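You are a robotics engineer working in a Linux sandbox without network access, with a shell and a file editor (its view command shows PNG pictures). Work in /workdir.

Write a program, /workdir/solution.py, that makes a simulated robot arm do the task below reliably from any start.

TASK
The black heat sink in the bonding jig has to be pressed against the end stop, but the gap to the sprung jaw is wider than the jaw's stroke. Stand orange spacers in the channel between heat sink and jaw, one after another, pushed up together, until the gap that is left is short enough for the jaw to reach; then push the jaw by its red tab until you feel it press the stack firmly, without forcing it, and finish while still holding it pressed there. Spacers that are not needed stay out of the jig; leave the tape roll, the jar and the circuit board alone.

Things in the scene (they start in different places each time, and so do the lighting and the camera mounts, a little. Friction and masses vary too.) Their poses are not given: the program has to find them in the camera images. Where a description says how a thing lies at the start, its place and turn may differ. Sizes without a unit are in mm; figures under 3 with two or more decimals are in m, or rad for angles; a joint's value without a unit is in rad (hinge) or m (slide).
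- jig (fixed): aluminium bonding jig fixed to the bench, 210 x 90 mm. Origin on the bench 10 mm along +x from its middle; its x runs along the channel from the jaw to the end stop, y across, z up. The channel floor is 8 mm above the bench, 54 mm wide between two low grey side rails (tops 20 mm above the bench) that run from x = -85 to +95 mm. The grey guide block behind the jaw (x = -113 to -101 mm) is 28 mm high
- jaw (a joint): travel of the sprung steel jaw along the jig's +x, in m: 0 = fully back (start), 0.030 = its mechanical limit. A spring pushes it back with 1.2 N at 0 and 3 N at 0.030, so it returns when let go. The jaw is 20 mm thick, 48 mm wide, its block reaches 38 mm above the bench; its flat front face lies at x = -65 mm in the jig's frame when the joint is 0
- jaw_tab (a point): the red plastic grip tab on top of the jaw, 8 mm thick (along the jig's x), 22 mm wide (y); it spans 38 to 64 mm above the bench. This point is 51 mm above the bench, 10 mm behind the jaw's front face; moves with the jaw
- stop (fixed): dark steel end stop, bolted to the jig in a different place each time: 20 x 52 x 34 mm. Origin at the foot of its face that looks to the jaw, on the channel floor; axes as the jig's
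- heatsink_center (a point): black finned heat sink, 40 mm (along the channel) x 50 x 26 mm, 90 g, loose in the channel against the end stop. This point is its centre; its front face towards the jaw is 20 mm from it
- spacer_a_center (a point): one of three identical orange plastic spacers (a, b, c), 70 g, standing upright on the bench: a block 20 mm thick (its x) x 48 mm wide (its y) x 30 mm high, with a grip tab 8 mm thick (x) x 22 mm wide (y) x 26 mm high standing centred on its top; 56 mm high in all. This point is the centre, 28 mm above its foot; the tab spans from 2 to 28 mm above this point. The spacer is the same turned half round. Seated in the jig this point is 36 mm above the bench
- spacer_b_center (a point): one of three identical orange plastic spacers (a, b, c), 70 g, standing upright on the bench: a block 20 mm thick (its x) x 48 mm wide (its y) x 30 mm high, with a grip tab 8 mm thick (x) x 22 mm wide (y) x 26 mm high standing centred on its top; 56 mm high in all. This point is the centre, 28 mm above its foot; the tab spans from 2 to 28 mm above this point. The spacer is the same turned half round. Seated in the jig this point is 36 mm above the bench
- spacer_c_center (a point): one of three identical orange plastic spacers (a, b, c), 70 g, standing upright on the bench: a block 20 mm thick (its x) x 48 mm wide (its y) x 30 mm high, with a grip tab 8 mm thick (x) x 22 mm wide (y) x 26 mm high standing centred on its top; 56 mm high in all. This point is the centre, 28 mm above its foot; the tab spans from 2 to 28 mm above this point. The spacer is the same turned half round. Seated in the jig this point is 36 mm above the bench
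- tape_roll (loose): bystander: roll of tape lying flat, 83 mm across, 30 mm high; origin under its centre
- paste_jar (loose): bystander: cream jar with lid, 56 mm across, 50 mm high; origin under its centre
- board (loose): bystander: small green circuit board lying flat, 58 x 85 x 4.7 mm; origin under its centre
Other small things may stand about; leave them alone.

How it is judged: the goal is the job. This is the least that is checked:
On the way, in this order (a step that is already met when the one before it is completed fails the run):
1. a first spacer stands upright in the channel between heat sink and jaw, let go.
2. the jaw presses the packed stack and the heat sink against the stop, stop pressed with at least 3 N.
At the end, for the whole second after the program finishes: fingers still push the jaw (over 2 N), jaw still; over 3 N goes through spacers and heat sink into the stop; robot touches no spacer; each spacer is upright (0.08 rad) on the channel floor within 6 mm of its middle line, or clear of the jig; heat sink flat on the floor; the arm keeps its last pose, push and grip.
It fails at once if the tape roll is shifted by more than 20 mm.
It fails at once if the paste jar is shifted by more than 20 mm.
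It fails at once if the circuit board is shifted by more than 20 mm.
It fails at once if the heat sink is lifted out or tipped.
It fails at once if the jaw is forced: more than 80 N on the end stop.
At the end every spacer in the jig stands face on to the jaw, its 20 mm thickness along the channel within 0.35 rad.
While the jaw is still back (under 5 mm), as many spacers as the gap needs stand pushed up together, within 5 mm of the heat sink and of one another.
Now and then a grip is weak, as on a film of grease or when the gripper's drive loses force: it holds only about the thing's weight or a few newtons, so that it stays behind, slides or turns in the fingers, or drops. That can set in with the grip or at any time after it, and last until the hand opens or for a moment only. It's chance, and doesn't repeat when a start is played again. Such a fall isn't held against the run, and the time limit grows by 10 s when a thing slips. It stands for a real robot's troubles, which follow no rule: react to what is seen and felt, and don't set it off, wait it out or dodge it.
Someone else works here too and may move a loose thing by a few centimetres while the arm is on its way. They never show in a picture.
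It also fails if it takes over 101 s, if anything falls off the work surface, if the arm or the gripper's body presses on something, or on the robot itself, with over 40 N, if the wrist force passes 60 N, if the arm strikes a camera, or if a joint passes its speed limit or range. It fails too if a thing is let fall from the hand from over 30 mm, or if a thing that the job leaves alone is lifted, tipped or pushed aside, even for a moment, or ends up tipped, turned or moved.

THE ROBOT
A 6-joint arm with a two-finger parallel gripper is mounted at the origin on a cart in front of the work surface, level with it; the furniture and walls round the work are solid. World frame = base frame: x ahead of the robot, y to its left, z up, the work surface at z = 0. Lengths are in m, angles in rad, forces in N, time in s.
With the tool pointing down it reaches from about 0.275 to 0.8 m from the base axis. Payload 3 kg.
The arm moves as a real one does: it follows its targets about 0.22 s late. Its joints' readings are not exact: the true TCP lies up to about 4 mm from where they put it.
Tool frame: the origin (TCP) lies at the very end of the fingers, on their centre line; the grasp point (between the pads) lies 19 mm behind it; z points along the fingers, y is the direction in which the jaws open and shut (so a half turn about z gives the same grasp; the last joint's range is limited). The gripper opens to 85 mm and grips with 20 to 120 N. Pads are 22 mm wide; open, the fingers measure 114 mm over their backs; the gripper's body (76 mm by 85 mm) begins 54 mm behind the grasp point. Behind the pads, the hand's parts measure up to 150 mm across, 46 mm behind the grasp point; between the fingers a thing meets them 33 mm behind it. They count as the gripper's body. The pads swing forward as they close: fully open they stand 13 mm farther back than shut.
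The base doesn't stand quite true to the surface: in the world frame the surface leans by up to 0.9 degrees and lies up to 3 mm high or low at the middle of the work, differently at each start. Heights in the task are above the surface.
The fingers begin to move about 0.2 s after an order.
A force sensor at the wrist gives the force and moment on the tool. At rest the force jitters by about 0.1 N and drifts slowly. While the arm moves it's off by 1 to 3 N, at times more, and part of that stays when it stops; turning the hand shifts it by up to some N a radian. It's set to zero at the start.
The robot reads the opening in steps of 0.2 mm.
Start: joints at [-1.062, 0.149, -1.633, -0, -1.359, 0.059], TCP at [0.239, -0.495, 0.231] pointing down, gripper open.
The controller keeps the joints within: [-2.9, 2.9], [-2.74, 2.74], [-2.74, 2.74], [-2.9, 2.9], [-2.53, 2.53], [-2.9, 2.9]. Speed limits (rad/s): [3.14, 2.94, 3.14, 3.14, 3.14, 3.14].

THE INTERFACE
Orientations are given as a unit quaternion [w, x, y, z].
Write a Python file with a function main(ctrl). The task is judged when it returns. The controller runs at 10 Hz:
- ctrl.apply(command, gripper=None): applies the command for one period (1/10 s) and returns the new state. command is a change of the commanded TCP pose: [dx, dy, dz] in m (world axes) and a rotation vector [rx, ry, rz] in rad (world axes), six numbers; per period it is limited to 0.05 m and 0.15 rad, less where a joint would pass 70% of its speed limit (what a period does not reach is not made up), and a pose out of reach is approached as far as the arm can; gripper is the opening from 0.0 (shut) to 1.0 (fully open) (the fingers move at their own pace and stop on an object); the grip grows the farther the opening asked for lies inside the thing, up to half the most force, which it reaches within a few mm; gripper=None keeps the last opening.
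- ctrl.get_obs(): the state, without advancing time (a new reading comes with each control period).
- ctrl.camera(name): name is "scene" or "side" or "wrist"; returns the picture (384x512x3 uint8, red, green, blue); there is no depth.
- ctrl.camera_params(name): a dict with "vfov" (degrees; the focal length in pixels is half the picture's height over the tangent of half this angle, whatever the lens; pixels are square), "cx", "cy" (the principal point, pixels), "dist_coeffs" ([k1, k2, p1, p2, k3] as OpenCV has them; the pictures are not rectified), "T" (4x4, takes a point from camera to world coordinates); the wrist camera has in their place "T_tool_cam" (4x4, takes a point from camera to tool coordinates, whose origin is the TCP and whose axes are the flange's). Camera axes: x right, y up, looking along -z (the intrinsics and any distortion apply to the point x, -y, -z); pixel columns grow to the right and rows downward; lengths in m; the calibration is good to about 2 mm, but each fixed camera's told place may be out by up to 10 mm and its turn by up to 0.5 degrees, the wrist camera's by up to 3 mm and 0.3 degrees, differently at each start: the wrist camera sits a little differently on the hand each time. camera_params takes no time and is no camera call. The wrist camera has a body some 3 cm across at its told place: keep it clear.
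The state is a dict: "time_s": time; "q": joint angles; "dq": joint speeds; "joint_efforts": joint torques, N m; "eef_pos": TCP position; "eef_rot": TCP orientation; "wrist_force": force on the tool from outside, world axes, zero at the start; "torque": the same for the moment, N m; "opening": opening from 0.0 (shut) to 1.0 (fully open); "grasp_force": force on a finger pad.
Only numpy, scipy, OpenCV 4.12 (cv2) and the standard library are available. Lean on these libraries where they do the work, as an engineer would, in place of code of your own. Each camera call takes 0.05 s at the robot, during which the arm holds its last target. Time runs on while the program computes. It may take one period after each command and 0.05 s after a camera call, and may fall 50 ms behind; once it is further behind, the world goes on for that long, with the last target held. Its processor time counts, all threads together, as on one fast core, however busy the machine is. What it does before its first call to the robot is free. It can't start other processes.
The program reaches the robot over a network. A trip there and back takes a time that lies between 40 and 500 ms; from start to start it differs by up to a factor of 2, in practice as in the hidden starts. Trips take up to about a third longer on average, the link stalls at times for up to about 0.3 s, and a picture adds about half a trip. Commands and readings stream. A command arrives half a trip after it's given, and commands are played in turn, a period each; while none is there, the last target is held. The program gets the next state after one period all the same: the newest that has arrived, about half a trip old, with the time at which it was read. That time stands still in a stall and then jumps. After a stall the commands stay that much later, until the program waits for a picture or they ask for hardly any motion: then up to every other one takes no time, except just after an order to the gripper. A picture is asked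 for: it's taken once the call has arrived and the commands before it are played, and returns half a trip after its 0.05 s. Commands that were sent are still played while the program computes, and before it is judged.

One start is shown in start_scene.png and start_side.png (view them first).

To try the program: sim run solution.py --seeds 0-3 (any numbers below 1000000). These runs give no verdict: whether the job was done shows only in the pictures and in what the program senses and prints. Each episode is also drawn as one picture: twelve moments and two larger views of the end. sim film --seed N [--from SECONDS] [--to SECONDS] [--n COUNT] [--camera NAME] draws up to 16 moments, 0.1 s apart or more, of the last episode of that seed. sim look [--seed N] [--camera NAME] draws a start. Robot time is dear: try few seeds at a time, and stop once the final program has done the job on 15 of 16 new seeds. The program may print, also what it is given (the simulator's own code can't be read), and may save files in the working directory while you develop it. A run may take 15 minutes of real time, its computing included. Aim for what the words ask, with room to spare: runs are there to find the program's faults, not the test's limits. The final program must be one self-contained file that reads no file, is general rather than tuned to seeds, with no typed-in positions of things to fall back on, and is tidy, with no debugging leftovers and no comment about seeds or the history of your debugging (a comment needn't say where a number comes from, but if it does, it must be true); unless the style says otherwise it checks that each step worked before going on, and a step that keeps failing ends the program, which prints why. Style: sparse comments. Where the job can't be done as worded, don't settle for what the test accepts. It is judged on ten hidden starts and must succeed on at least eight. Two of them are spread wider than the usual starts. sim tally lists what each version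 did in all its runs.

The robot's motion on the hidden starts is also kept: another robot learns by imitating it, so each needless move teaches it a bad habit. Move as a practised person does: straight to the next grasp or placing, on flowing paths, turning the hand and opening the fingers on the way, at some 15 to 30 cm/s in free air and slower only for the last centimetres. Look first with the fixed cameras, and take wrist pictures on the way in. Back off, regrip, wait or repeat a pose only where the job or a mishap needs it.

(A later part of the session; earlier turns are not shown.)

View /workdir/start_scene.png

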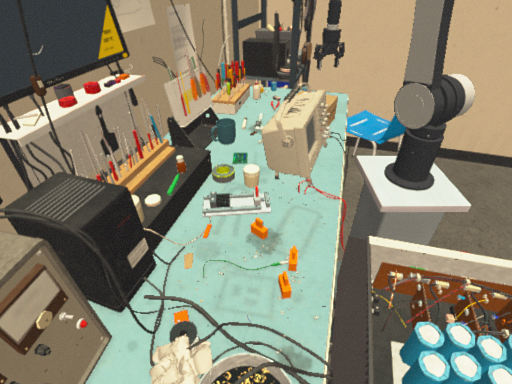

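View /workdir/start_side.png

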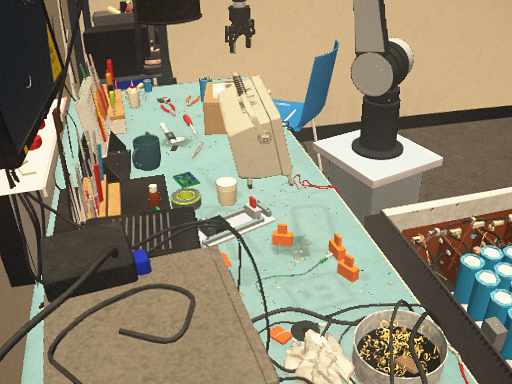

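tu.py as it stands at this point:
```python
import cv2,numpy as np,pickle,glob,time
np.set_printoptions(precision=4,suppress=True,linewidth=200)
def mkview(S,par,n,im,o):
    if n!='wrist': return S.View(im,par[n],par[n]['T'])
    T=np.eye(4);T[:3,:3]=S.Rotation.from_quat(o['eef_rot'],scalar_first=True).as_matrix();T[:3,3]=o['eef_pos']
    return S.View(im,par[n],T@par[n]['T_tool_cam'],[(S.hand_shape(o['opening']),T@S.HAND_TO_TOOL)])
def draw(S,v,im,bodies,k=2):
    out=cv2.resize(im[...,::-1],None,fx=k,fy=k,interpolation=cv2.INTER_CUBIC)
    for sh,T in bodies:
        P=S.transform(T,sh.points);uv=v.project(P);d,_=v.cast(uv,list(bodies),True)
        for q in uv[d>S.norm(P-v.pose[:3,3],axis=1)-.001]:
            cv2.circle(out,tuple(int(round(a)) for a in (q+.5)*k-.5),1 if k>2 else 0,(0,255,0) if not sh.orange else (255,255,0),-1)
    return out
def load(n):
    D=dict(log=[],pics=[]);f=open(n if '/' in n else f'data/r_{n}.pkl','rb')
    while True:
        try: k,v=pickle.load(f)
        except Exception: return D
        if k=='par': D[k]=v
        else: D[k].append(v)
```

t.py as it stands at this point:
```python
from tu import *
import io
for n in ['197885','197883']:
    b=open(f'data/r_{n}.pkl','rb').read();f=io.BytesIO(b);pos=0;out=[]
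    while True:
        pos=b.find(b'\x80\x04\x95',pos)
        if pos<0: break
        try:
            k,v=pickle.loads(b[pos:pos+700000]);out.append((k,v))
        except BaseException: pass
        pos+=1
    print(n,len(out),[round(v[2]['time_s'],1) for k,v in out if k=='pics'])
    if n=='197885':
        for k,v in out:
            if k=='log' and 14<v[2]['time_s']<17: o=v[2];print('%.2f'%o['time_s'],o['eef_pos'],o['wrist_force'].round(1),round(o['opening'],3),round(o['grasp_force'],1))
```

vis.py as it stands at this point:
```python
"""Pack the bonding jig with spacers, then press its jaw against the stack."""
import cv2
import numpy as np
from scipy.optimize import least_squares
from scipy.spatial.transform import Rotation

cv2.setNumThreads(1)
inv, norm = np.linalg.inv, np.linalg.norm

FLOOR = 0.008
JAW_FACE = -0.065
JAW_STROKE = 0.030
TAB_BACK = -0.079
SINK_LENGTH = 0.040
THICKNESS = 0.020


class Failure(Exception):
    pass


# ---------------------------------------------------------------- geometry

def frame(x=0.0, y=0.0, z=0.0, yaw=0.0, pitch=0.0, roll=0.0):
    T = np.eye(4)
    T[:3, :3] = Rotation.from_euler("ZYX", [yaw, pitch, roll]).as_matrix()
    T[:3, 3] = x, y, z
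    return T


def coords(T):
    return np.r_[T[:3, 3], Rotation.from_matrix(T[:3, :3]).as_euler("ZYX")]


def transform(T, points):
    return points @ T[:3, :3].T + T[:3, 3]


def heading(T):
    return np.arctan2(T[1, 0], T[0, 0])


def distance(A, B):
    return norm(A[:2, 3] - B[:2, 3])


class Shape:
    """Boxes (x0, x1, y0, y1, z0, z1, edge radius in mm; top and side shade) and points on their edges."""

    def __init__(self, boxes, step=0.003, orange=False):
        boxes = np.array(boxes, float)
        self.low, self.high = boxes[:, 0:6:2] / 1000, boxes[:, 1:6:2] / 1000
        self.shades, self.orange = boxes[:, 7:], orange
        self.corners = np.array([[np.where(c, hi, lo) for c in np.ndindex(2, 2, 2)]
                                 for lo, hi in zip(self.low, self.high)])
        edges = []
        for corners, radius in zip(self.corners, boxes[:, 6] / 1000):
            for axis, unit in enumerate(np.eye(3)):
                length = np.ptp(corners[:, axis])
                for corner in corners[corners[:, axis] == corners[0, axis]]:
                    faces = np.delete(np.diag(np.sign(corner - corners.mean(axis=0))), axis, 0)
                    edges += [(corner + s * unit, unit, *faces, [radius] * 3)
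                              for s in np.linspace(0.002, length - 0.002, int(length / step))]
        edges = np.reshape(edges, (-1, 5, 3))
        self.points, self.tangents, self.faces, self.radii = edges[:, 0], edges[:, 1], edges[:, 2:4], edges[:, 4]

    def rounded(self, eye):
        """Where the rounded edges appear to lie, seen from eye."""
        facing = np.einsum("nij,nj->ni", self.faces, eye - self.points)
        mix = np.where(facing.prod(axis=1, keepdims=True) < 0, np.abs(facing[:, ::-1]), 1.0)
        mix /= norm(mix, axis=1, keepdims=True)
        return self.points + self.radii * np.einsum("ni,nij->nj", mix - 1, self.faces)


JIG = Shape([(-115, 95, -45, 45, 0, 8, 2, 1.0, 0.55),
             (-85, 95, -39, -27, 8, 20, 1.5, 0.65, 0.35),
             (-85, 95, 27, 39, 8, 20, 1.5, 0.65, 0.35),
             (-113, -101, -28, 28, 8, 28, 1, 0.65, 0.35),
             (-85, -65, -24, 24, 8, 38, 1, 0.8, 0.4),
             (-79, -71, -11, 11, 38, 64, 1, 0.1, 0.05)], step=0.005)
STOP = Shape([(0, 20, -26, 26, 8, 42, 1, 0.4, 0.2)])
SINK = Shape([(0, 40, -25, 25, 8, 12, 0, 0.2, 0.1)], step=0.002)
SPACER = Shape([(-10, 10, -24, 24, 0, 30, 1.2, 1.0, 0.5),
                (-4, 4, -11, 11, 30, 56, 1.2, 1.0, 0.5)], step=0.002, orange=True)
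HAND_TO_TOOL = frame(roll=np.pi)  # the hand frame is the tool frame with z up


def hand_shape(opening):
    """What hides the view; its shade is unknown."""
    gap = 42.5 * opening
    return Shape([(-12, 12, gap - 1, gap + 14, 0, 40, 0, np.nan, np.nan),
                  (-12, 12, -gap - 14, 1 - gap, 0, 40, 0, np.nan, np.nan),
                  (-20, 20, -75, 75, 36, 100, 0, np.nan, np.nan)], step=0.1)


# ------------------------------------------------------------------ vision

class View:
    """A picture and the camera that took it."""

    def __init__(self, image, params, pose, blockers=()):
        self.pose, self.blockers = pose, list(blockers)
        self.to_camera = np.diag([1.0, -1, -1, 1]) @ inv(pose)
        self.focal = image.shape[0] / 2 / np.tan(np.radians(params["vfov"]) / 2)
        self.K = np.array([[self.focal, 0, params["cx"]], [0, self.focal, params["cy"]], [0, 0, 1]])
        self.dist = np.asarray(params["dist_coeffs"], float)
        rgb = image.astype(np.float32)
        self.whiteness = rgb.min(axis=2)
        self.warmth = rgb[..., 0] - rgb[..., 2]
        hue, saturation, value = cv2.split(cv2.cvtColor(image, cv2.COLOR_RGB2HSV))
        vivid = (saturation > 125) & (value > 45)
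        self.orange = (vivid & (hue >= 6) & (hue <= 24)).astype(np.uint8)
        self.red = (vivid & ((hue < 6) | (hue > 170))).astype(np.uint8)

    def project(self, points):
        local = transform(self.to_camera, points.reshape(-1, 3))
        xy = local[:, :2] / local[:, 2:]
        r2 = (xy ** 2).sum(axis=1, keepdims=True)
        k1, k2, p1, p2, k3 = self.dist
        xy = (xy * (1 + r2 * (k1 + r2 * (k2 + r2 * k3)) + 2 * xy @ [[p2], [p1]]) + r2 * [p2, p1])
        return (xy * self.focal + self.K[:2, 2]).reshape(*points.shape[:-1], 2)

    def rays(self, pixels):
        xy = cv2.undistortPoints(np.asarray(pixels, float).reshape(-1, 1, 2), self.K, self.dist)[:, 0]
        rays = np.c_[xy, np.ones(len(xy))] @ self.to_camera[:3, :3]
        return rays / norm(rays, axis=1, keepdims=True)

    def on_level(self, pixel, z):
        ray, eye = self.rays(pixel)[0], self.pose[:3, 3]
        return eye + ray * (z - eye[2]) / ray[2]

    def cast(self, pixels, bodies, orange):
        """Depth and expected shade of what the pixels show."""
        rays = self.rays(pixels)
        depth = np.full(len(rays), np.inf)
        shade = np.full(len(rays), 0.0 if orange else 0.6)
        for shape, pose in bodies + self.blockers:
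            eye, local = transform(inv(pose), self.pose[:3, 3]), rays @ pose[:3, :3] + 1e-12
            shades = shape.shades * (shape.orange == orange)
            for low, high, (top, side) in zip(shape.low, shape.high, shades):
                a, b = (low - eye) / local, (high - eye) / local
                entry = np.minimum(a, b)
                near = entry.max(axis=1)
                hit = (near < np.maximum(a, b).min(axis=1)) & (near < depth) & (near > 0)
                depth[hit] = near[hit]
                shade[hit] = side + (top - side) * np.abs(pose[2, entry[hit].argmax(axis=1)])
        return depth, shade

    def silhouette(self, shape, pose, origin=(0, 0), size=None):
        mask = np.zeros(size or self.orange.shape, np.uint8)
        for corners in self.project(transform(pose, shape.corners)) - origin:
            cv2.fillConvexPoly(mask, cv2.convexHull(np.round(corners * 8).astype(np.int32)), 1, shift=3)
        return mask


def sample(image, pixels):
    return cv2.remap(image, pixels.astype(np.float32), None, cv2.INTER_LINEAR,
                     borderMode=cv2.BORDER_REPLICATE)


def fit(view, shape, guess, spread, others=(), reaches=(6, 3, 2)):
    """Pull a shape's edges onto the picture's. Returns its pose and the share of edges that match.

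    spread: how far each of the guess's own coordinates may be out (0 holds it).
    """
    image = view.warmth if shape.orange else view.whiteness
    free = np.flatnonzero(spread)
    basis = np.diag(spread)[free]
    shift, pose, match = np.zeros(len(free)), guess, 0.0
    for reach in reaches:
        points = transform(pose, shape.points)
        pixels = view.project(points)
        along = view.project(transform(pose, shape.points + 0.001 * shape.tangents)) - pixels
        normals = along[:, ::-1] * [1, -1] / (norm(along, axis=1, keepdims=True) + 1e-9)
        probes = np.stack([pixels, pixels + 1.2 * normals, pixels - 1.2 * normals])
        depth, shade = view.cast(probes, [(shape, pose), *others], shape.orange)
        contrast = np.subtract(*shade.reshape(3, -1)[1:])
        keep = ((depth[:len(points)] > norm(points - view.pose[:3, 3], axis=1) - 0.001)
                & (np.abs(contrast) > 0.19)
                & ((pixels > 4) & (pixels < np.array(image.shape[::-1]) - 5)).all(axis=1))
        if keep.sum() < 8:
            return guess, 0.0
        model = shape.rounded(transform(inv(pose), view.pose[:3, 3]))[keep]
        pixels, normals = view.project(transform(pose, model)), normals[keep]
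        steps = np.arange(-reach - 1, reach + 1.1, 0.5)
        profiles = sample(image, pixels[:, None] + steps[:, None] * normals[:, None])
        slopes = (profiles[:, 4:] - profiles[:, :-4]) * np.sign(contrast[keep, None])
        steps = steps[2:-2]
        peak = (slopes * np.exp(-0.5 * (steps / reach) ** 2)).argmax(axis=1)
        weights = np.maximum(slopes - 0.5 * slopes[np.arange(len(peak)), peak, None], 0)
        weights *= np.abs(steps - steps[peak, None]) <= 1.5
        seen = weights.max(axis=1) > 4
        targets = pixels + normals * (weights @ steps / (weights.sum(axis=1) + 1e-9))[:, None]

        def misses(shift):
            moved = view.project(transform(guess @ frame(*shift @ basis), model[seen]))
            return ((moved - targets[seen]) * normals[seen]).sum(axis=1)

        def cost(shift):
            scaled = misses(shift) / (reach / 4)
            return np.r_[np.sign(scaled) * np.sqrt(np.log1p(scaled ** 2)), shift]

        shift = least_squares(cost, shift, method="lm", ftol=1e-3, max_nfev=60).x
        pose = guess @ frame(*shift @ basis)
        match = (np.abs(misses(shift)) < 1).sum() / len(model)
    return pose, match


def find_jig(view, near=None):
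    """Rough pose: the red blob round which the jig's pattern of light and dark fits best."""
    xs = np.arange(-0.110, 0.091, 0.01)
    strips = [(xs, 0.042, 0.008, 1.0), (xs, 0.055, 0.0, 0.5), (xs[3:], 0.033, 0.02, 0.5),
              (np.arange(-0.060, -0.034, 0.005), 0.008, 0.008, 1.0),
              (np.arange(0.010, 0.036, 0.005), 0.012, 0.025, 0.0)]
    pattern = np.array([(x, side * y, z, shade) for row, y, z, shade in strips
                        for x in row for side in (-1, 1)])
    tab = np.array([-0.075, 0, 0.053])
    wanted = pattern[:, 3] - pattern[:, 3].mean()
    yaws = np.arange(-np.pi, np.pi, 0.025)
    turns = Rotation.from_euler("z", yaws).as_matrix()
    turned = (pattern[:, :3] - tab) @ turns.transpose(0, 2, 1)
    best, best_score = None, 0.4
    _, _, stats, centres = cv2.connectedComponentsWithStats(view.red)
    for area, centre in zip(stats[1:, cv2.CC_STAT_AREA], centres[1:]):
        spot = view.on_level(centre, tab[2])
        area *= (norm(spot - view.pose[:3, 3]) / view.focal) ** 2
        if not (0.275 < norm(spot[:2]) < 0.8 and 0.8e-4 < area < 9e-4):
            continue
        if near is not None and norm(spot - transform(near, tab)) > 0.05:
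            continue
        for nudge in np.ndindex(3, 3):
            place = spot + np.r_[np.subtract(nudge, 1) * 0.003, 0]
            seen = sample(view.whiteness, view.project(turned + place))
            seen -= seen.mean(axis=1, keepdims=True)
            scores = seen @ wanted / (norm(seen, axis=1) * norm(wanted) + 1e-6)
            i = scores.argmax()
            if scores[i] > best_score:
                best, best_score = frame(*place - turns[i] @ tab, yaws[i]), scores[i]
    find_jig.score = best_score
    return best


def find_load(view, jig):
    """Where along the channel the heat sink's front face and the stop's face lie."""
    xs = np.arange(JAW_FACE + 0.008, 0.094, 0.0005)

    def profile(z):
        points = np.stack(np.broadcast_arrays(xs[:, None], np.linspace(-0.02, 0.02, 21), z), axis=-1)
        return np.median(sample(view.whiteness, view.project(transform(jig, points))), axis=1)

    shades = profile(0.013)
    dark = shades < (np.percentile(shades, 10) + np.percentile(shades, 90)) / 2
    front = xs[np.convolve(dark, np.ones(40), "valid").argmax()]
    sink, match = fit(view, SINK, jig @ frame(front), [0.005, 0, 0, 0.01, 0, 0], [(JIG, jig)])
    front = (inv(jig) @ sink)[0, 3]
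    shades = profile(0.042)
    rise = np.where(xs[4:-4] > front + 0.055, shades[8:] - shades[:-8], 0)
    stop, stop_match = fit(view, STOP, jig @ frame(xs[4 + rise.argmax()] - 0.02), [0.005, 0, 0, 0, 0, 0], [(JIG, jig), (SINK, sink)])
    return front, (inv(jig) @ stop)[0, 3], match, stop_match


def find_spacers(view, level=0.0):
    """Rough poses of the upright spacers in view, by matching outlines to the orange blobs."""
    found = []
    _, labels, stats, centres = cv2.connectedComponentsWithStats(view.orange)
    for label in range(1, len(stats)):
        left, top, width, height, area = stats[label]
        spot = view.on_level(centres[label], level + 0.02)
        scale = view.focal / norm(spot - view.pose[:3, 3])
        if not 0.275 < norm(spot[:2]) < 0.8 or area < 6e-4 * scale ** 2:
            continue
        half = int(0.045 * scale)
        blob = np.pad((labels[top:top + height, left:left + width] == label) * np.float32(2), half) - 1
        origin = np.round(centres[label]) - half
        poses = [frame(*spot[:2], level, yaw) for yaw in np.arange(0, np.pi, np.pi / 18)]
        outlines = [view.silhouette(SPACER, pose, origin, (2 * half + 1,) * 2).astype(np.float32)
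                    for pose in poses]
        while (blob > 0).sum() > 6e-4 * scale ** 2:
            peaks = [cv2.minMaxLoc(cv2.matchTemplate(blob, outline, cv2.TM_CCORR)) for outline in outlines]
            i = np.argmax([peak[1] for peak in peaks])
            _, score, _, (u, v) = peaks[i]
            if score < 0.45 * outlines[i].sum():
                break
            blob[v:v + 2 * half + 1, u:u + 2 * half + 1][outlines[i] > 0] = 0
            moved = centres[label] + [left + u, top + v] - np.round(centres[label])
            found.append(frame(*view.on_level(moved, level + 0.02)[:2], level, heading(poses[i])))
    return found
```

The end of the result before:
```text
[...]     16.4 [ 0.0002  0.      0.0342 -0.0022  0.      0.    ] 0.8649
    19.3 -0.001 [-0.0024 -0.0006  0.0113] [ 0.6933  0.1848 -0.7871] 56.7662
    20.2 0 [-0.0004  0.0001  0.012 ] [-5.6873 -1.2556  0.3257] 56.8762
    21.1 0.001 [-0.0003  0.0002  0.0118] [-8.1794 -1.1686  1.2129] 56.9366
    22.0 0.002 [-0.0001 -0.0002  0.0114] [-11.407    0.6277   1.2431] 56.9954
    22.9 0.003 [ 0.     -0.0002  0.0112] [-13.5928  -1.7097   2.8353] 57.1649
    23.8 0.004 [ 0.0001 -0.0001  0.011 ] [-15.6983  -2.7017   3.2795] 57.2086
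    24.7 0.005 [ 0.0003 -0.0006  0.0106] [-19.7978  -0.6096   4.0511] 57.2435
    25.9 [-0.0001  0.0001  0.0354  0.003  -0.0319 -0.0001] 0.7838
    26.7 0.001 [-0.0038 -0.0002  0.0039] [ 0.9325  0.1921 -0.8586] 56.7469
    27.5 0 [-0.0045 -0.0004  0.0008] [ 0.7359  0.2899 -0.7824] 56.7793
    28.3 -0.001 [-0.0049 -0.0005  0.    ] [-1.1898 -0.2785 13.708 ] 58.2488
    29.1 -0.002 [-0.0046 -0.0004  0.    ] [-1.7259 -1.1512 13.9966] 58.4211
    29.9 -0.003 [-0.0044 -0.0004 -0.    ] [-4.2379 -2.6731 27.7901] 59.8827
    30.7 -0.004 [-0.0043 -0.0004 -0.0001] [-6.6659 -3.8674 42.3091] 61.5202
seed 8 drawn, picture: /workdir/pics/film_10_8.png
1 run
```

```bash
cd /workdir; cat > t.py <<'E'
from tu import *
D=load('744533')
ims=[p[1][...,::-1] for p in D['pics'] if p[0]=='wrist']
ims=[ims[0]]+ims[-5:]
cv2.imwrite('pics/w.png',cv2.resize(np.vstack([np.hstack(ims[:3]),np.hstack(ims[3:])]),None,fx=1.3,fy=1.3))
E
python t.py
```

View /workdir/pics/w.png

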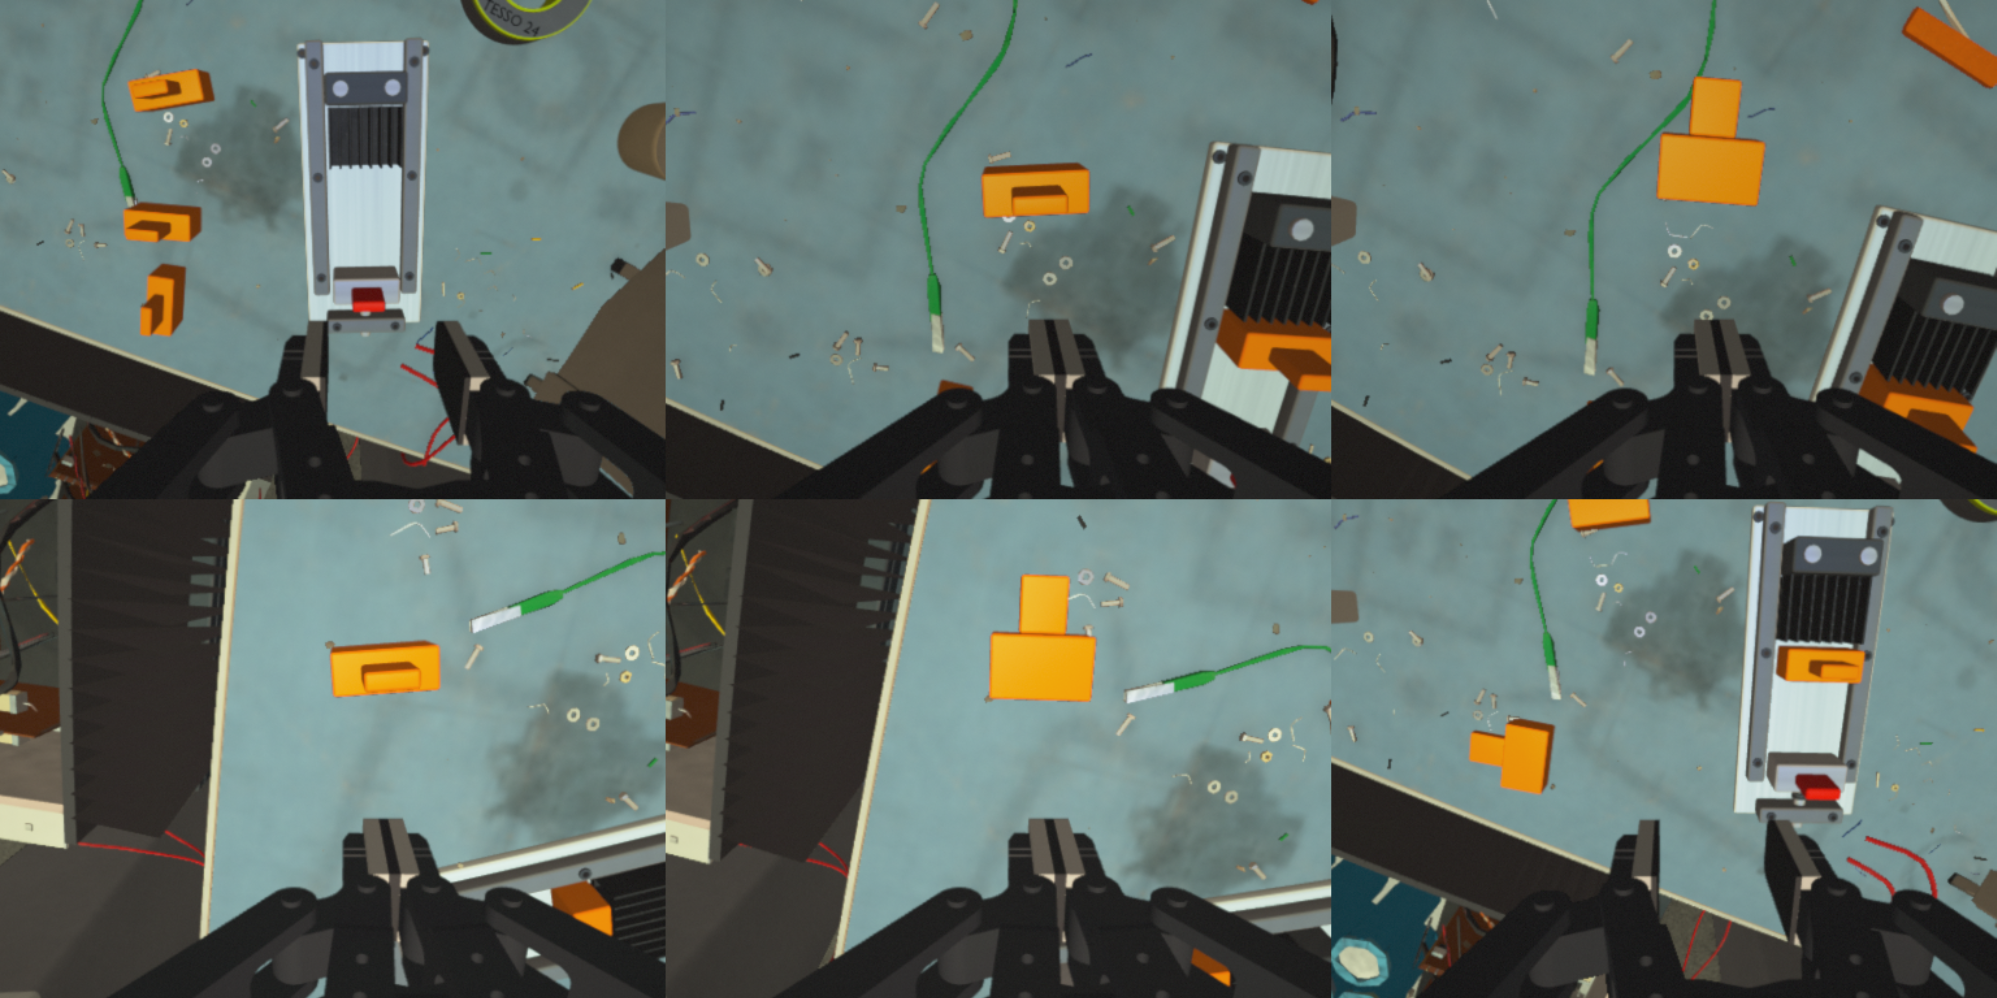

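```bash
cd /workdir; python - <<'E'
s=open('vis.py').read()
s=s.replace('''class Failure(Exception):
    pass
''','''class Failure(Exception):
    """The job cannot go on."""


class Mishap(Exception):
    """A step went wrong; look round and try again."""
''')
s=s.replace('''class Shape:''','''def tilt(T):
    return np.arccos(np.clip(T[2, 2], -1, 1))


def raised(T, dz):
    return frame(z=dz) @ T


def between(A, B, share, z):
    point = coords(A) + share * (coords(B) - coords(A))
    return frame(*point[:2], z, *point[3:])


def facing(T, other):
    """T, turned half round if that brings its heading nearer the other's."""
    return T if T[:3, 0] @ other[:3, 0] > 0 else T @ frame(yaw=np.pi)


def clearance(T, start, end):
    """How far T lies from the way from start to end, seen from above."""
    way, offset = (end - start)[:2, 3], (T - start)[:2, 3]
    return norm(offset - way * np.clip(offset @ way / (way @ way + 1e-12), 0, 1))


class Shape:''')
s=s.replace("HAND_TO_TOOL =","""SPACER_MIDDLE = np.array([0, 0, 0.02])
UPRIGHT = [frame()]
LYING = [frame(z=0.010, pitch=np.pi / 2), frame(z=0.024, roll=np.pi / 2)]
ASKEW = [frame(z=0.025, **{axis: angle}) for axis in ("pitch", "roll") for angle in (0.3, 0.7, 1.1, 1.5)]
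HAND_TO_TOOL =""")
s=s.replace("(hue <= 24)","(hue <= 28)")
s=s.replace('''    spread: how far each of the guess's own coordinates may be out (0 holds it).
''','''    spread: how far x, y, z, yaw, pitch and roll may be out (0 holds one), in level axes
    that share the guess's heading.
''')
s=s.replace('''    shift, pose, match = np.zeros(len(free)), guess, 0.0
''','''    axes = frame(*guess[:3, 3], heading(guess))
    lean = inv(axes) @ guess
    shift, pose, match = np.zeros(len(free)), guess, 0.0
''').replace("guess @ frame(*shift @ basis)","axes @ frame(*shift @ basis) @ lean")
a=s.index('def find_jig')
s=s[:a]+'''def find_jig(view, near=None):
    """Rough pose: the red blob round which the jig's pattern of light and dark fits best."""
    xs = np.arange(-0.110, 0.091, 0.01)
    strips = [(xs, 0.043, 0.007, 1.0), (xs, 0.062, 0.0, 0.5), (xs[3:], 0.033, 0.02, 0.5),
              (np.arange(-0.060, -0.036, 0.003), 0.006, 0.008, 1.0),
              (np.arange(0.012, 0.028, 0.002), 0.010, 0.025, 0.0)]
    pattern = np.array([(x, side * y, z, shade) for row, y, z, shade in strips
                        for x in row for side in (-1, 1)])
    wanted = pattern[:, 3] - pattern[:, 3].mean()
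    yaws = np.arange(-np.pi, np.pi, 0.025)
    turns = Rotation.from_euler("z", yaws).as_matrix()
    turned = (pattern[:, :3] - JAW_TAB) @ turns.transpose(0, 2, 1)
    best, best_score = None, 0.35
    _, _, stats, centres = cv2.connectedComponentsWithStats(view.red)
    for area, centre in zip(stats[1:, cv2.CC_STAT_AREA], centres[1:]):
        spot = view.on_level(centre, JAW_TAB[2])
        area *= (norm(spot - view.pose[:3, 3]) / view.focal) ** 2
        if not (within_reach(spot) and 0.8e-4 < area < 9e-4):
            continue
        if near is not None and norm(spot - transform(near, JAW_TAB)) > 0.05:
            continue
        bench = np.median(sample(view.whiteness, view.project(turned + spot)))
        shades = np.where(cv2.dilate(view.orange, None), bench, view.whiteness)
        for nudge in np.ndindex(3, 3):
            place = spot + np.r_[np.subtract(nudge, 1) * 0.003, 0]
            seen = sample(shades, view.project(turned + place))
            seen -= seen.mean(axis=1, keepdims=True)
            scores = seen @ wanted / (norm(seen, axis=1) * norm(wanted) + 1e-6)
            i = scores.argmax()
            if scores[i] > best_score:
                best, best_score = frame(*place - turns[i] @ JAW_TAB, yaws[i]), scores[i]
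                find_jig.dbg = scores[i], scores[np.cos(yaws - yaws[i]) < 0.9].max()
    return best


def find_load(view, jig):
    """Where along the channel the heat sink's front face and the stop's face lie, or None."""
    xs = np.arange(JAW_FACE + 0.008, 0.094, 0.0005)

    def profile(z, percentile):
        points = np.stack(np.broadcast_arrays(xs[:, None], np.linspace(-0.02, 0.02, 41), z), axis=-1)
        return np.percentile(sample(view.whiteness, view.project(transform(jig, points))), percentile, axis=1)

    shades = profile(SINK.high[0, 2], 80)
    dark = shades < np.percentile(shades, [10, 90]).mean()
    sink = xs[np.convolve(dark, np.ones(40), "valid").argmax()]
    shades = profile(STOP.high[0, 2], 50)
    rise = np.where(xs[4:-4] > sink + SINK_LENGTH + 0.015, shades[8:] - shades[:-8], 0)
    stop, match = fit(view, STOP, jig @ frame(xs[4 + rise.argmax()] - 0.02), [0.005, 0, 0, 0, 0, 0],
                      [(JIG, jig), (SINK, jig @ frame(sink))])
    return (sink, (inv(jig) @ stop)[0, 3]) if match > 0.4 else None


def find_spacers(view, level, rests=UPRIGHT, known=(), height_spread=0.004):
    """Poses of the spacers in view, other than the known ones, best match first.

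    Outlines of a spacer resting in each way are matched to the orange blobs, then fitted.
    """
    covered = np.zeros_like(view.orange)
    for pose in known:
        covered |= cv2.dilate(view.silhouette(SPACER, pose), None, iterations=2)
    orange = view.orange & ~covered
    for shape, pose in view.blockers:
        covered |= view.silhouette(shape, pose)
    evidence = np.where(orange, 1, covered - 1.0).astype(np.float32)
    others, found = [(SPACER, pose) for pose in known], []
    _, _, stats, centres = cv2.connectedComponentsWithStats(orange)
    for (left, top, width, height, area), centre in zip(stats[1:], np.round(centres[1:])):
        spot = view.on_level(centre, level + 0.02)
        scale = view.focal / norm(spot - view.pose[:3, 3])
        if not within_reach(spot) or not 5e-4 < area / scale ** 2 < 90e-4:
            continue
        half = int(0.045 * scale)
        kinds = [[outline(view, centre, half, raised(frame(yaw=yaw) @ rest, level)) for yaw in yaws]
                 for rest in rests
                 for yaws in np.arange(0, 2 * np.pi, np.pi / 12).reshape(2, -1)[:2 if tilt(rest) else 1]]
        for _ in range(3):
            window = np.pad(evidence, half)[top:top + height + 2 * half, left:left + width + 2 * half]
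            if (window[half:-half, half:-half] > 0).sum() < 5e-4 * scale ** 2:
                break
            guesses = sorted((best_outline(view, window, (left, top), kind) for kind in kinds),
                             key=lambda guess: -guess[0])
            trials = []
            for _, guess in guesses[:8]:
                wobble = 0.2 * (len(rests) > 3 and guess[2, 3] > level + 0.0245)
                spread = [0.005, 0.005, 0.015 if wobble else height_spread, 0.2, wobble, wobble]
                pose, match = fit(view, SPACER, guess, spread, others, (10, 6, 3, 2) if wobble else (6, 3, 2))
                inside = evidence[view.silhouette(SPACER, pose) > 0]
                if inside.sum() > 0.4 * len(inside) and match > 0.55:
                    trials.append((match * inside.sum(), match, pose))
            if not trials:
                break
            _, match, pose = max(trials, key=lambda trial: trial[0])
            evidence[cv2.dilate(view.silhouette(SPACER, pose), None) > 0] = 0
            others.append((SPACER, pose))
            found.append((match, pose))
    find_spacers.dbg = [round(f[0], 2) for f in found]
    return [pose for _, pose in sorted(found, key=lambda item: -item[0])]


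def moved_to(view, pose, pixel):
    """A spacer's pose, shifted level until its middle shows at the pixel."""
    middle = transform(pose, SPACER_MIDDLE)
    return frame(*view.on_level(pixel, middle[2]) - middle) @ pose


def outline(view, pixel, half, pose):
    pose = moved_to(view, pose, pixel)
    return view.silhouette(SPACER, pose, pixel - half, (2 * half + 1,) * 2).astype(np.float32), pose


def best_outline(view, window, corner, outlines):
    peaks = [cv2.minMaxLoc(cv2.matchTemplate(window, mask, cv2.TM_CCORR)) for mask, _ in outlines]
    i = np.argmax([peak[1] for peak in peaks])
    return peaks[i][1], moved_to(view, outlines[i][1], np.add(peaks[i][3], corner))
'''
s=s.replace("TAB_BACK = -0.079\n","JAW_TAB = np.array([-0.075, 0, 0.051])\n")
s=s.replace("def tilt(T):","def within_reach(point):\n    return 0.275 < norm(point[:2]) < 0.8\n\n\ndef tilt(T):")
open('vis.py','w').write(s)
E
for s in $(seq 24 59); do f=$(sim look --seed $s --camera scene | awk '{print $2}'); mv $f looks/scene_$s.png; done
cat > t.py <<'E'
from tu import *
import vis as S
D=load('744533')
for s in range(60):
    im=cv2.imread(f'looks/scene_{s}.png')[...,::-1].copy();t=time.process_time();v=mkview(S,D['par'],'scene',im,None);j=S.find_jig(v)
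    sp=S.find_spacers(v,0,height_spread=0)
    print(s,S.coords(j)[[0,1,3]].round(2) if j is not None else None,np.round(S.find_jig.dbg,2),[S.coords(x)[[0,1]].round(2).tolist() for x in sp],np.array(S.find_spacers.dbg),round(time.process_time()-t,2))
for n,im,o,_ in D['pics'][1:]:
    v=mkview(S,D['par'],n,im,o)
    for rests in (S.UPRIGHT,S.UPRIGHT+S.LYING,S.UPRIGHT+S.LYING+S.ASKEW):
        t=time.process_time();sp=S.find_spacers(v,-.003,rests);print(len(rests),[np.r_[x[:3,3],S.tilt(x)].round(3).tolist() for x in sp],np.array(S.find_spacers.dbg),round(time.process_time()-t,2))
v=mkview(S,D['par'],*D['pics'][1][:3]);j=S.find_jig(v);print(S.find_jig.dbg);j,m=S.fit(v,S.JIG,j,[0.01, 0.01, 0.005, 0.05, 0.003, 0.003]);print(S.find_load(v,j))
E
python t.py
```

```text
0 [0.56 0.19 0.18] [0.65 0.48] [[0.64, 0.3], [0.54, 0.33], [0.46, 0.41]] [0.98 0.96 0.93] 0.25
1 [0.55 0.22 0.08] [0.62 0.32] [[0.4, 0.33], [0.52, 0.41], [0.47, 0.37]] [0.95 0.87 0.91] 0.24
2 [ 0.55  0.19 -0.07] [0.67 0.34] [[0.62, 0.28], [0.58, 0.38], [0.51, 0.35]] [0.88 0.79 0.86] 0.26
3 [0.59 0.14 0.21] [0.39 0.24] [[0.5, 0.37], [0.55, 0.32], [0.49, 0.28]] [0.87 0.81 0.83] 0.29
4 [ 0.56  0.17 -0.14] [0.65 0.38] [[0.41, 0.28], [0.55, 0.34], [0.58, 0.27]] [0.92 0.97 0.96] 0.22
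5 [0.6  0.15 0.11] [0.58 0.46] [[0.47, 0.39], [0.61, 0.27], [0.44, 0.33]] [0.92 0.88 0.94] 0.37
6 [ 0.56  0.1  -0.09] [0.66 0.41] [[0.63, 0.29], [0.52, 0.42], [0.47, 0.27]] [0.96 0.98 0.97] 0.22
7 [ 0.61  0.25 -0.07] [0.67 0.28] [[0.5, 0.37], [0.59, 0.4], [0.48, 0.45]] [0.98 0.95 0.94] 0.37
8 [0.53 0.21 0.13] [0.66 0.29] [[0.42, 0.36], [0.57, 0.35], [0.48, 0.36]] [0.98 0.93 0.99] 0.24
9 [0.55 0.22 0.06] [0.7  0.33] [[0.55, 0.38], [0.64, 0.33], [0.45, 0.37]] [0.93 1.   0.9 ] 0.32
10 [ 0.55  0.21 -0.19] [0.65 0.36] [[0.57, 0.43], [0.45, 0.36], [0.48, 0.41]] [0.93 0.93 0.95] 0.2
11 [ 0.56  0.21 -0.22] [0.67 0.31] [[0.57, 0.39], [0.5, 0.33], [0.49, 0.41]] [0.88 0.9  0.83] 0.18
12 [ 0.63  0.22 -0.04] [0.68 0.33] [[0.44, 0.5], [0.52, 0.46], [0.59, 0.39]] [0.98 0.98 0.99] 0.3
13 [0.51 0.19 0.08] [0.6  0.44] [[0.44, 0.35], [0.66, 0.31], [0.51, 0.38]] [0.97 1.   0.88] 0.23
14 [0.59 0.16 0.21] [0.61 0.34] [[0.45, 0.33], [0.45, 0.25], [0.4, 0.4]] [0.98 0.96 0.96] 0.3
15 [ 0.54  0.2  -0.17] [0.67 0.31] [[0.52, 0.44], [0.49, 0.36], [0.42, 0.33]] [0.86 0.91 0.98] 0.28
16 [0.67 0.16 0.01] [0.62 0.44] [[0.65, 0.29], [0.46, 0.35], [0.46, 0.46]] [0.89 0.88 0.86] 0.33
17 [0.57 0.12 0.21] [0.63 0.33] [[0.39, 0.47], [0.49, 0.44], [0.45, 0.36]] [0.81 0.86 0.96] 0.28
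18 [0.59 0.2  0.06] [0.62 0.42] [[0.53, 0.38], [0.42, 0.37], [0.49, 0.32]] [0.9  0.92 0.95] 0.34
19 [0.58 0.12 0.21] [0.67 0.36] [[0.45, 0.38], [0.57, 0.31], [0.63, 0.35]] [0.96 0.93 0.99] 0.29
20 [ 0.58  0.12 -0.12] [0.57 0.53] [[0.54, 0.26], [0.49, 0.33], [0.4, 0.27]] [0.92 0.88 0.91] 0.28
21 [ 0.51  0.08 -0.12] [0.63 0.39] [[0.46, 0.39], [0.47, 0.24], [0.52, 0.35]] [0.81 0.8  0.92] 0.32
22 [0.62 0.09 0.23] [0.61 0.42] [[0.45, 0.46], [0.47, 0.27], [0.56, 0.31]] [0.94 0.92 0.98] 0.21
23 [0.54 0.13 0.11] [0.56 0.35] [[0.5, 0.25], [0.47, 0.38], [0.6, 0.25]] [0.72 0.87 0.87] 0.3
24 [0.6  0.16 0.08] [0.67 0.43] [[0.53, 0.35], [0.64, 0.3], [0.46, 0.27]] [0.88 0.93 0.98] 0.36
25 [0.43 0.2  0.08] [0.57 0.42] [[0.53, 0.34], [0.43, 0.33], [0.59, 0.25]] [0.83 0.93 0.9 ] 0.21
26 [0.56 0.19 0.21] [0.67 0.3 ] [[0.48, 0.45], [0.5, 0.28], [0.41, 0.35]] [0.88 0.87 0.96] 0.33
27 [0.5  0.23 0.13] [0.62 0.31] [[0.6, 0.35], [0.53, 0.36], [0.51, 0.46]] [0.99 0.94 0.83] 0.29
28 [ 0.51  0.1  -0.02] [0.61 0.44] [[0.48, 0.41], [0.47, 0.25]] [0.91 0.96] 0.24
29 [0.51 0.2  0.41] [0.57 0.28] [[0.52, 0.45], [0.5, 0.33], [0.65, 0.3]] [0.85 0.85 0.93] 0.32
30 [0.56 0.09 0.16] [0.59 0.34] [[0.42, 0.27], [0.48, 0.4], [0.46, 0.49]] [0.97 0.92 0.85] 0.29
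31 [0.56 0.1  0.11] [0.55 0.35] [[0.58, 0.22], [0.53, 0.38]] [0.9  0.85] 0.26
32 [ 0.57  0.17 -0.14] [0.65 0.32] [[0.47, 0.52], [0.58, 0.41], [0.6, 0.3]] [0.84 0.91 0.97] 0.36
33 [0.53 0.2  0.28] [0.62 0.34] [[0.63, 0.3], [0.59, 0.39], [0.52, 0.36]] [1.   0.9  0.95] 0.21
34 [0.46 0.21 0.16] [0.66 0.42] [[0.41, 0.36], [0.62, 0.31], [0.52, 0.32]] [0.96 0.93 0.99] 0.24
35 [0.59 0.14 0.13] [0.66 0.36] [[0.54, 0.31], [0.5, 0.44], [0.43, 0.49]] [0.99 0.87 0.75] 0.25
36 [0.55 0.12 0.06] [0.65 0.39] [[0.57, 0.43], [0.5, 0.38], [0.52, 0.29]] [0.85 0.9  0.93] 0.31
37 [0.54 0.18 0.03] [0.59 0.51] [[0.49, 0.38], [0.57, 0.27], [0.63, 0.29]] [0.92 0.9  0.98] 0.23
38 [0.64 0.18 0.16] [0.65 0.28] [[0.53, 0.27], [0.52, 0.44], [0.41, 0.43]] [0.88 0.85 0.87] 0.31
39 [0.68 0.18 0.01] [0.65 0.34] [[0.41, 0.44], [0.53, 0.4], [0.63, 0.31]] [0.89 0.91 0.91] 0.26
40 [0.54 0.09 0.01] [0.65 0.37] [[0.59, 0.39], [0.45, 0.39], [0.42, 0.27]] [0.9  0.92 0.92] 0.25
41 [0.52 0.23 0.18] [0.54 0.27] [[0.5, 0.32], [0.56, 0.39], [0.4, 0.46]] [0.99 0.97 0.91] 0.25
42 [ 0.58  0.15 -0.04] [0.67 0.38] [[0.51, 0.4], [0.47, 0.48], [0.47, 0.29]] [0.89 0.99 0.95] 0.25
43 [ 0.65  0.1  -0.09] [0.61 0.38] [[0.63, 0.29], [0.44, 0.28], [0.53, 0.33]] [0.95 0.94 0.91] 0.31
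44 [0.62 0.18 0.41] [0.56 0.39] [[0.48, 0.46], [0.54, 0.34], [0.58, 0.38]] [0.89 0.88 0.94] 0.28
45 [ 0.55  0.08 -0.04] [0.64 0.27] [[0.54, 0.25], [0.47, 0.28], [0.56, 0.37]] [0.84 0.78 0.66] 0.29
46 [0.5  0.15 0.43] [0.59 0.35] [] [] 0.23
47 [0.62 0.15 0.11] [0.65 0.4 ] [[0.39, 0.2], [0.45, 0.34], [0.49, 0.28]] [0.96 0.91 0.94] 0.28
48 [0.51 0.15 0.31] [0.63 0.41] [[0.41, 0.24], [0.62, 0.26], [0.46, 0.35]] [0.99 0.88 0.82] 0.27
49 [0.61 0.21 0.48] [0.62 0.41] [[0.53, 0.29], [0.45, 0.37], [0.57, 0.42]] [0.94 0.94 0.92] 0.23
50 [0.58 0.18 0.38] [0.62 0.42] [[0.58, 0.29], [0.51, 0.35], [0.45, 0.44]] [0.96 0.91 0.84] 0.26
51 [ 0.53  0.16 -0.12] [0.68 0.36] [[0.52, 0.48], [0.55, 0.29], [0.47, 0.45]] [0.94 0.93 0.99] 0.27
52 [0.52 0.15 0.16] [0.68 0.45] [[0.5, 0.35], [0.39, 0.28], [0.41, 0.38]] [0.85 0.87 0.77] 0.25
53 [ 0.61  0.17 -0.09] [0.57 0.34] [[0.53, 0.37], [0.47, 0.29], [0.44, 0.37]] [0.86 0.92 0.84] 0.32
54 [0.52 0.16 0.23] [0.57 0.41] [[0.52, 0.39], [0.53, 0.27], [0.66, 0.29]] [0.87 0.87 0.95] 0.25
55 [0.54 0.25 0.08] [0.64 0.34] [[0.45, 0.39], [0.62, 0.35], [0.53, 0.44]] [0.96 0.98 0.95] 0.23
56 [0.65 0.18 0.28] [0.65 0.32] [[0.48, 0.31], [0.53, 0.44], [0.55, 0.32]] [0.91 0.98 0.93] 0.19
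57 [0.58 0.04 0.13] [0.64 0.39] [[0.67, 0.26], [0.54, 0.26], [0.48, 0.44]] [0.94 0.92 0.89] 0.27
58 [ 0.53  0.21 -0.04] [0.65 0.32] [[0.44, 0.48], [0.57, 0.35], [0.52, 0.44]] [0.93 0.86 0.98] 0.23
59 [ 0.53  0.09 -0.14] [0.67 0.39] [[0.56, 0.37], [0.59, 0.27], [0.51, 0.23]] [0.83 0.89 0.96] 0.29
1 [[0.409, 0.368, -0.007, 0.0], [0.473, 0.371, -0.007, 0.0], [0.567, 0.366, -0.006, 0.0]] [0.88 0.95 0.97] 0.08
3 [[0.409, 0.368, -0.007, 0.0], [0.473, 0.371, -0.007, 0.0], [0.567, 0.366, -0.006, 0.0]] [0.88 0.95 0.97] 0.41
11 [[0.41, 0.367, -0.004, 0.025], [0.473, 0.37, -0.005, 0.018], [0.567, 0.366, -0.005, 0.02]] [0.94 0.96 0.98] 1.3
1 [[0.416, 0.379, -0.006, 0.0], [0.472, 0.369, -0.002, 0.0], [0.565, 0.364, -0.002, 0.0]] [0.94 0.99 1.  ] 0.08
3 [[0.416, 0.379, -0.006, 0.0], [0.472, 0.369, -0.002, 0.0], [0.565, 0.364, -0.002, 0.0]] [0.94 0.99 1.  ] 0.4
11 [[0.417, 0.379, -0.002, 0.029], [0.472, 0.369, -0.002, 0.0], [0.565, 0.364, -0.002, 0.0]] [0.94 0.99 1.  ] 1.38
1 [[0.565, 0.364, -0.002, 0.0], [0.417, 0.379, -0.002, 0.0]] [0.97 0.84] 0.08
3 [[0.565, 0.364, -0.002, 0.0], [0.417, 0.379, -0.002, 0.0]] [0.97 0.84] 0.4
11 [[0.565, 0.363, -0.002, 0.008], [0.423, 0.373, 0.009, 0.067], [0.517, 0.226, 0.045, 0.012]] [1.   0.86 1.  ] 1.37
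1 [[0.565, 0.364, -0.003, 0.0], [0.413, 0.382, -0.006, 0.0], [0.518, 0.221, 0.012, 0.0]] [0.96 0.78 0.95] 0.09
3 [[0.565, 0.364, -0.003, 0.0], [0.413, 0.382, -0.006, 0.0], [0.518, 0.221, 0.012, 0.0]] [0.96 0.78 0.95] 0.41
11 [[0.565, 0.364, -0.002, 0.025], [0.413, 0.382, -0.006, 0.0], [0.518, 0.221, 0.012, 0.032]] [0.97 0.8  0.95] 1.44
1 [[0.565, 0.364, -0.002, 0.0]] [0.96] 0.06
3 [[0.565, 0.364, -0.002, 0.0]] [0.96] 0.27
11 [[0.565, 0.364, -0.0, 0.017], [0.518, 0.222, 0.018, 0.581]] [0.99 0.62] 0.88
1 [] [] 0.08
3 [[0.579, 0.366, 0.01, 1.571]] [0.88] 0.36
11 [[0.579, 0.366, 0.012, 1.629]] [0.99] 1.25
1 [[0.418, 0.376, -0.0, 0.0]] [0.93] 0.06
3 [[0.418, 0.376, -0.0, 0.0]] [0.93] 0.32
11 [[0.418, 0.376, 0.0, 0.017]] [0.97] 1.05
1 [] [] 0.05
3 [[0.421, 0.39, 0.011, 1.571]] [0.9] 0.26
11 [[0.421, 0.39, 0.012, 1.625], [0.269, 0.391, 0.033, 0.986]] [1.   0.76] 0.91
1 [[0.52, 0.22, 0.006, 0.0]] [0.68] 0.08
3 [[0.421, 0.394, 0.009, 1.571], [0.583, 0.365, 0.011, 1.571], [0.52, 0.22, 0.006, 0.0]] [0.83 0.68 0.83] 0.39
11 [[0.42, 0.394, 0.008, 1.534], [0.519, 0.21, 0.011, 0.693], [0.592, 0.373, -0.008, 0.168]] [0.56 0.89 0.91] 1.24
(np.float64(0.9782250074987275), np.float64(0.4485899013668807))
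(np.float64(0.01250000000000006), np.float64(0.05330901544168021))
```

```bash
cd /workdir; cat > t.py <<'E'
from tu import *
import vis as S
D=load('744533');o=[]
for s in [46,28,31,20,45,57]:
    im=cv2.imread(f'looks/scene_{s}.png')[...,::-1].copy();v=mkview(S,D['par'],'scene',im,None)
    a=im[...,::-1].copy();b=a.copy();b[v.orange>0]=(255,0,0);b[v.red>0]=(0,255,0)
    o.append(cv2.resize(np.vstack([a[150:330,170:350],b[150:330,170:350]]),None,fx=1.8,fy=1.8,interpolation=cv2.INTER_NEAREST))
    h=cv2.cvtColor(im,cv2.COLOR_RGB2HSV)[200:310,200:330].reshape(-1,3);h=h[(h[:,0]<30)&(h[:,1]>70)];print(s,np.percentile(h,[10,50,90],axis=0).tolist())
cv2.imwrite('pics/w.png',np.hstack(o))
E
python t.py
```

View /workdir/pics/w.png

```text
46 [[8.0, 116.0, 138.0], [10.0, 138.0, 181.5], [17.0, 209.0, 250.0]]
28 [[9.0, 110.0, 163.0], [10.0, 149.0, 211.5], [18.0, 203.0, 250.0]]
31 [[7.0, 114.0, 146.0], [10.0, 157.0, 216.0], [19.0, 206.0, 250.0]]
20 [[12.0, 128.60000000000002, 177.0], [15.0, 241.0, 203.0], [21.0, 250.0, 250.0]]
45 [[11.0, 100.60000000000001, 159.0], [14.0, 244.0, 240.0], [16.0, 251.0, 246.0]]
57 [[9.0, 145.0, 154.0], [14.0, 241.0, 190.0], [18.0, 250.0, 250.0]]
```

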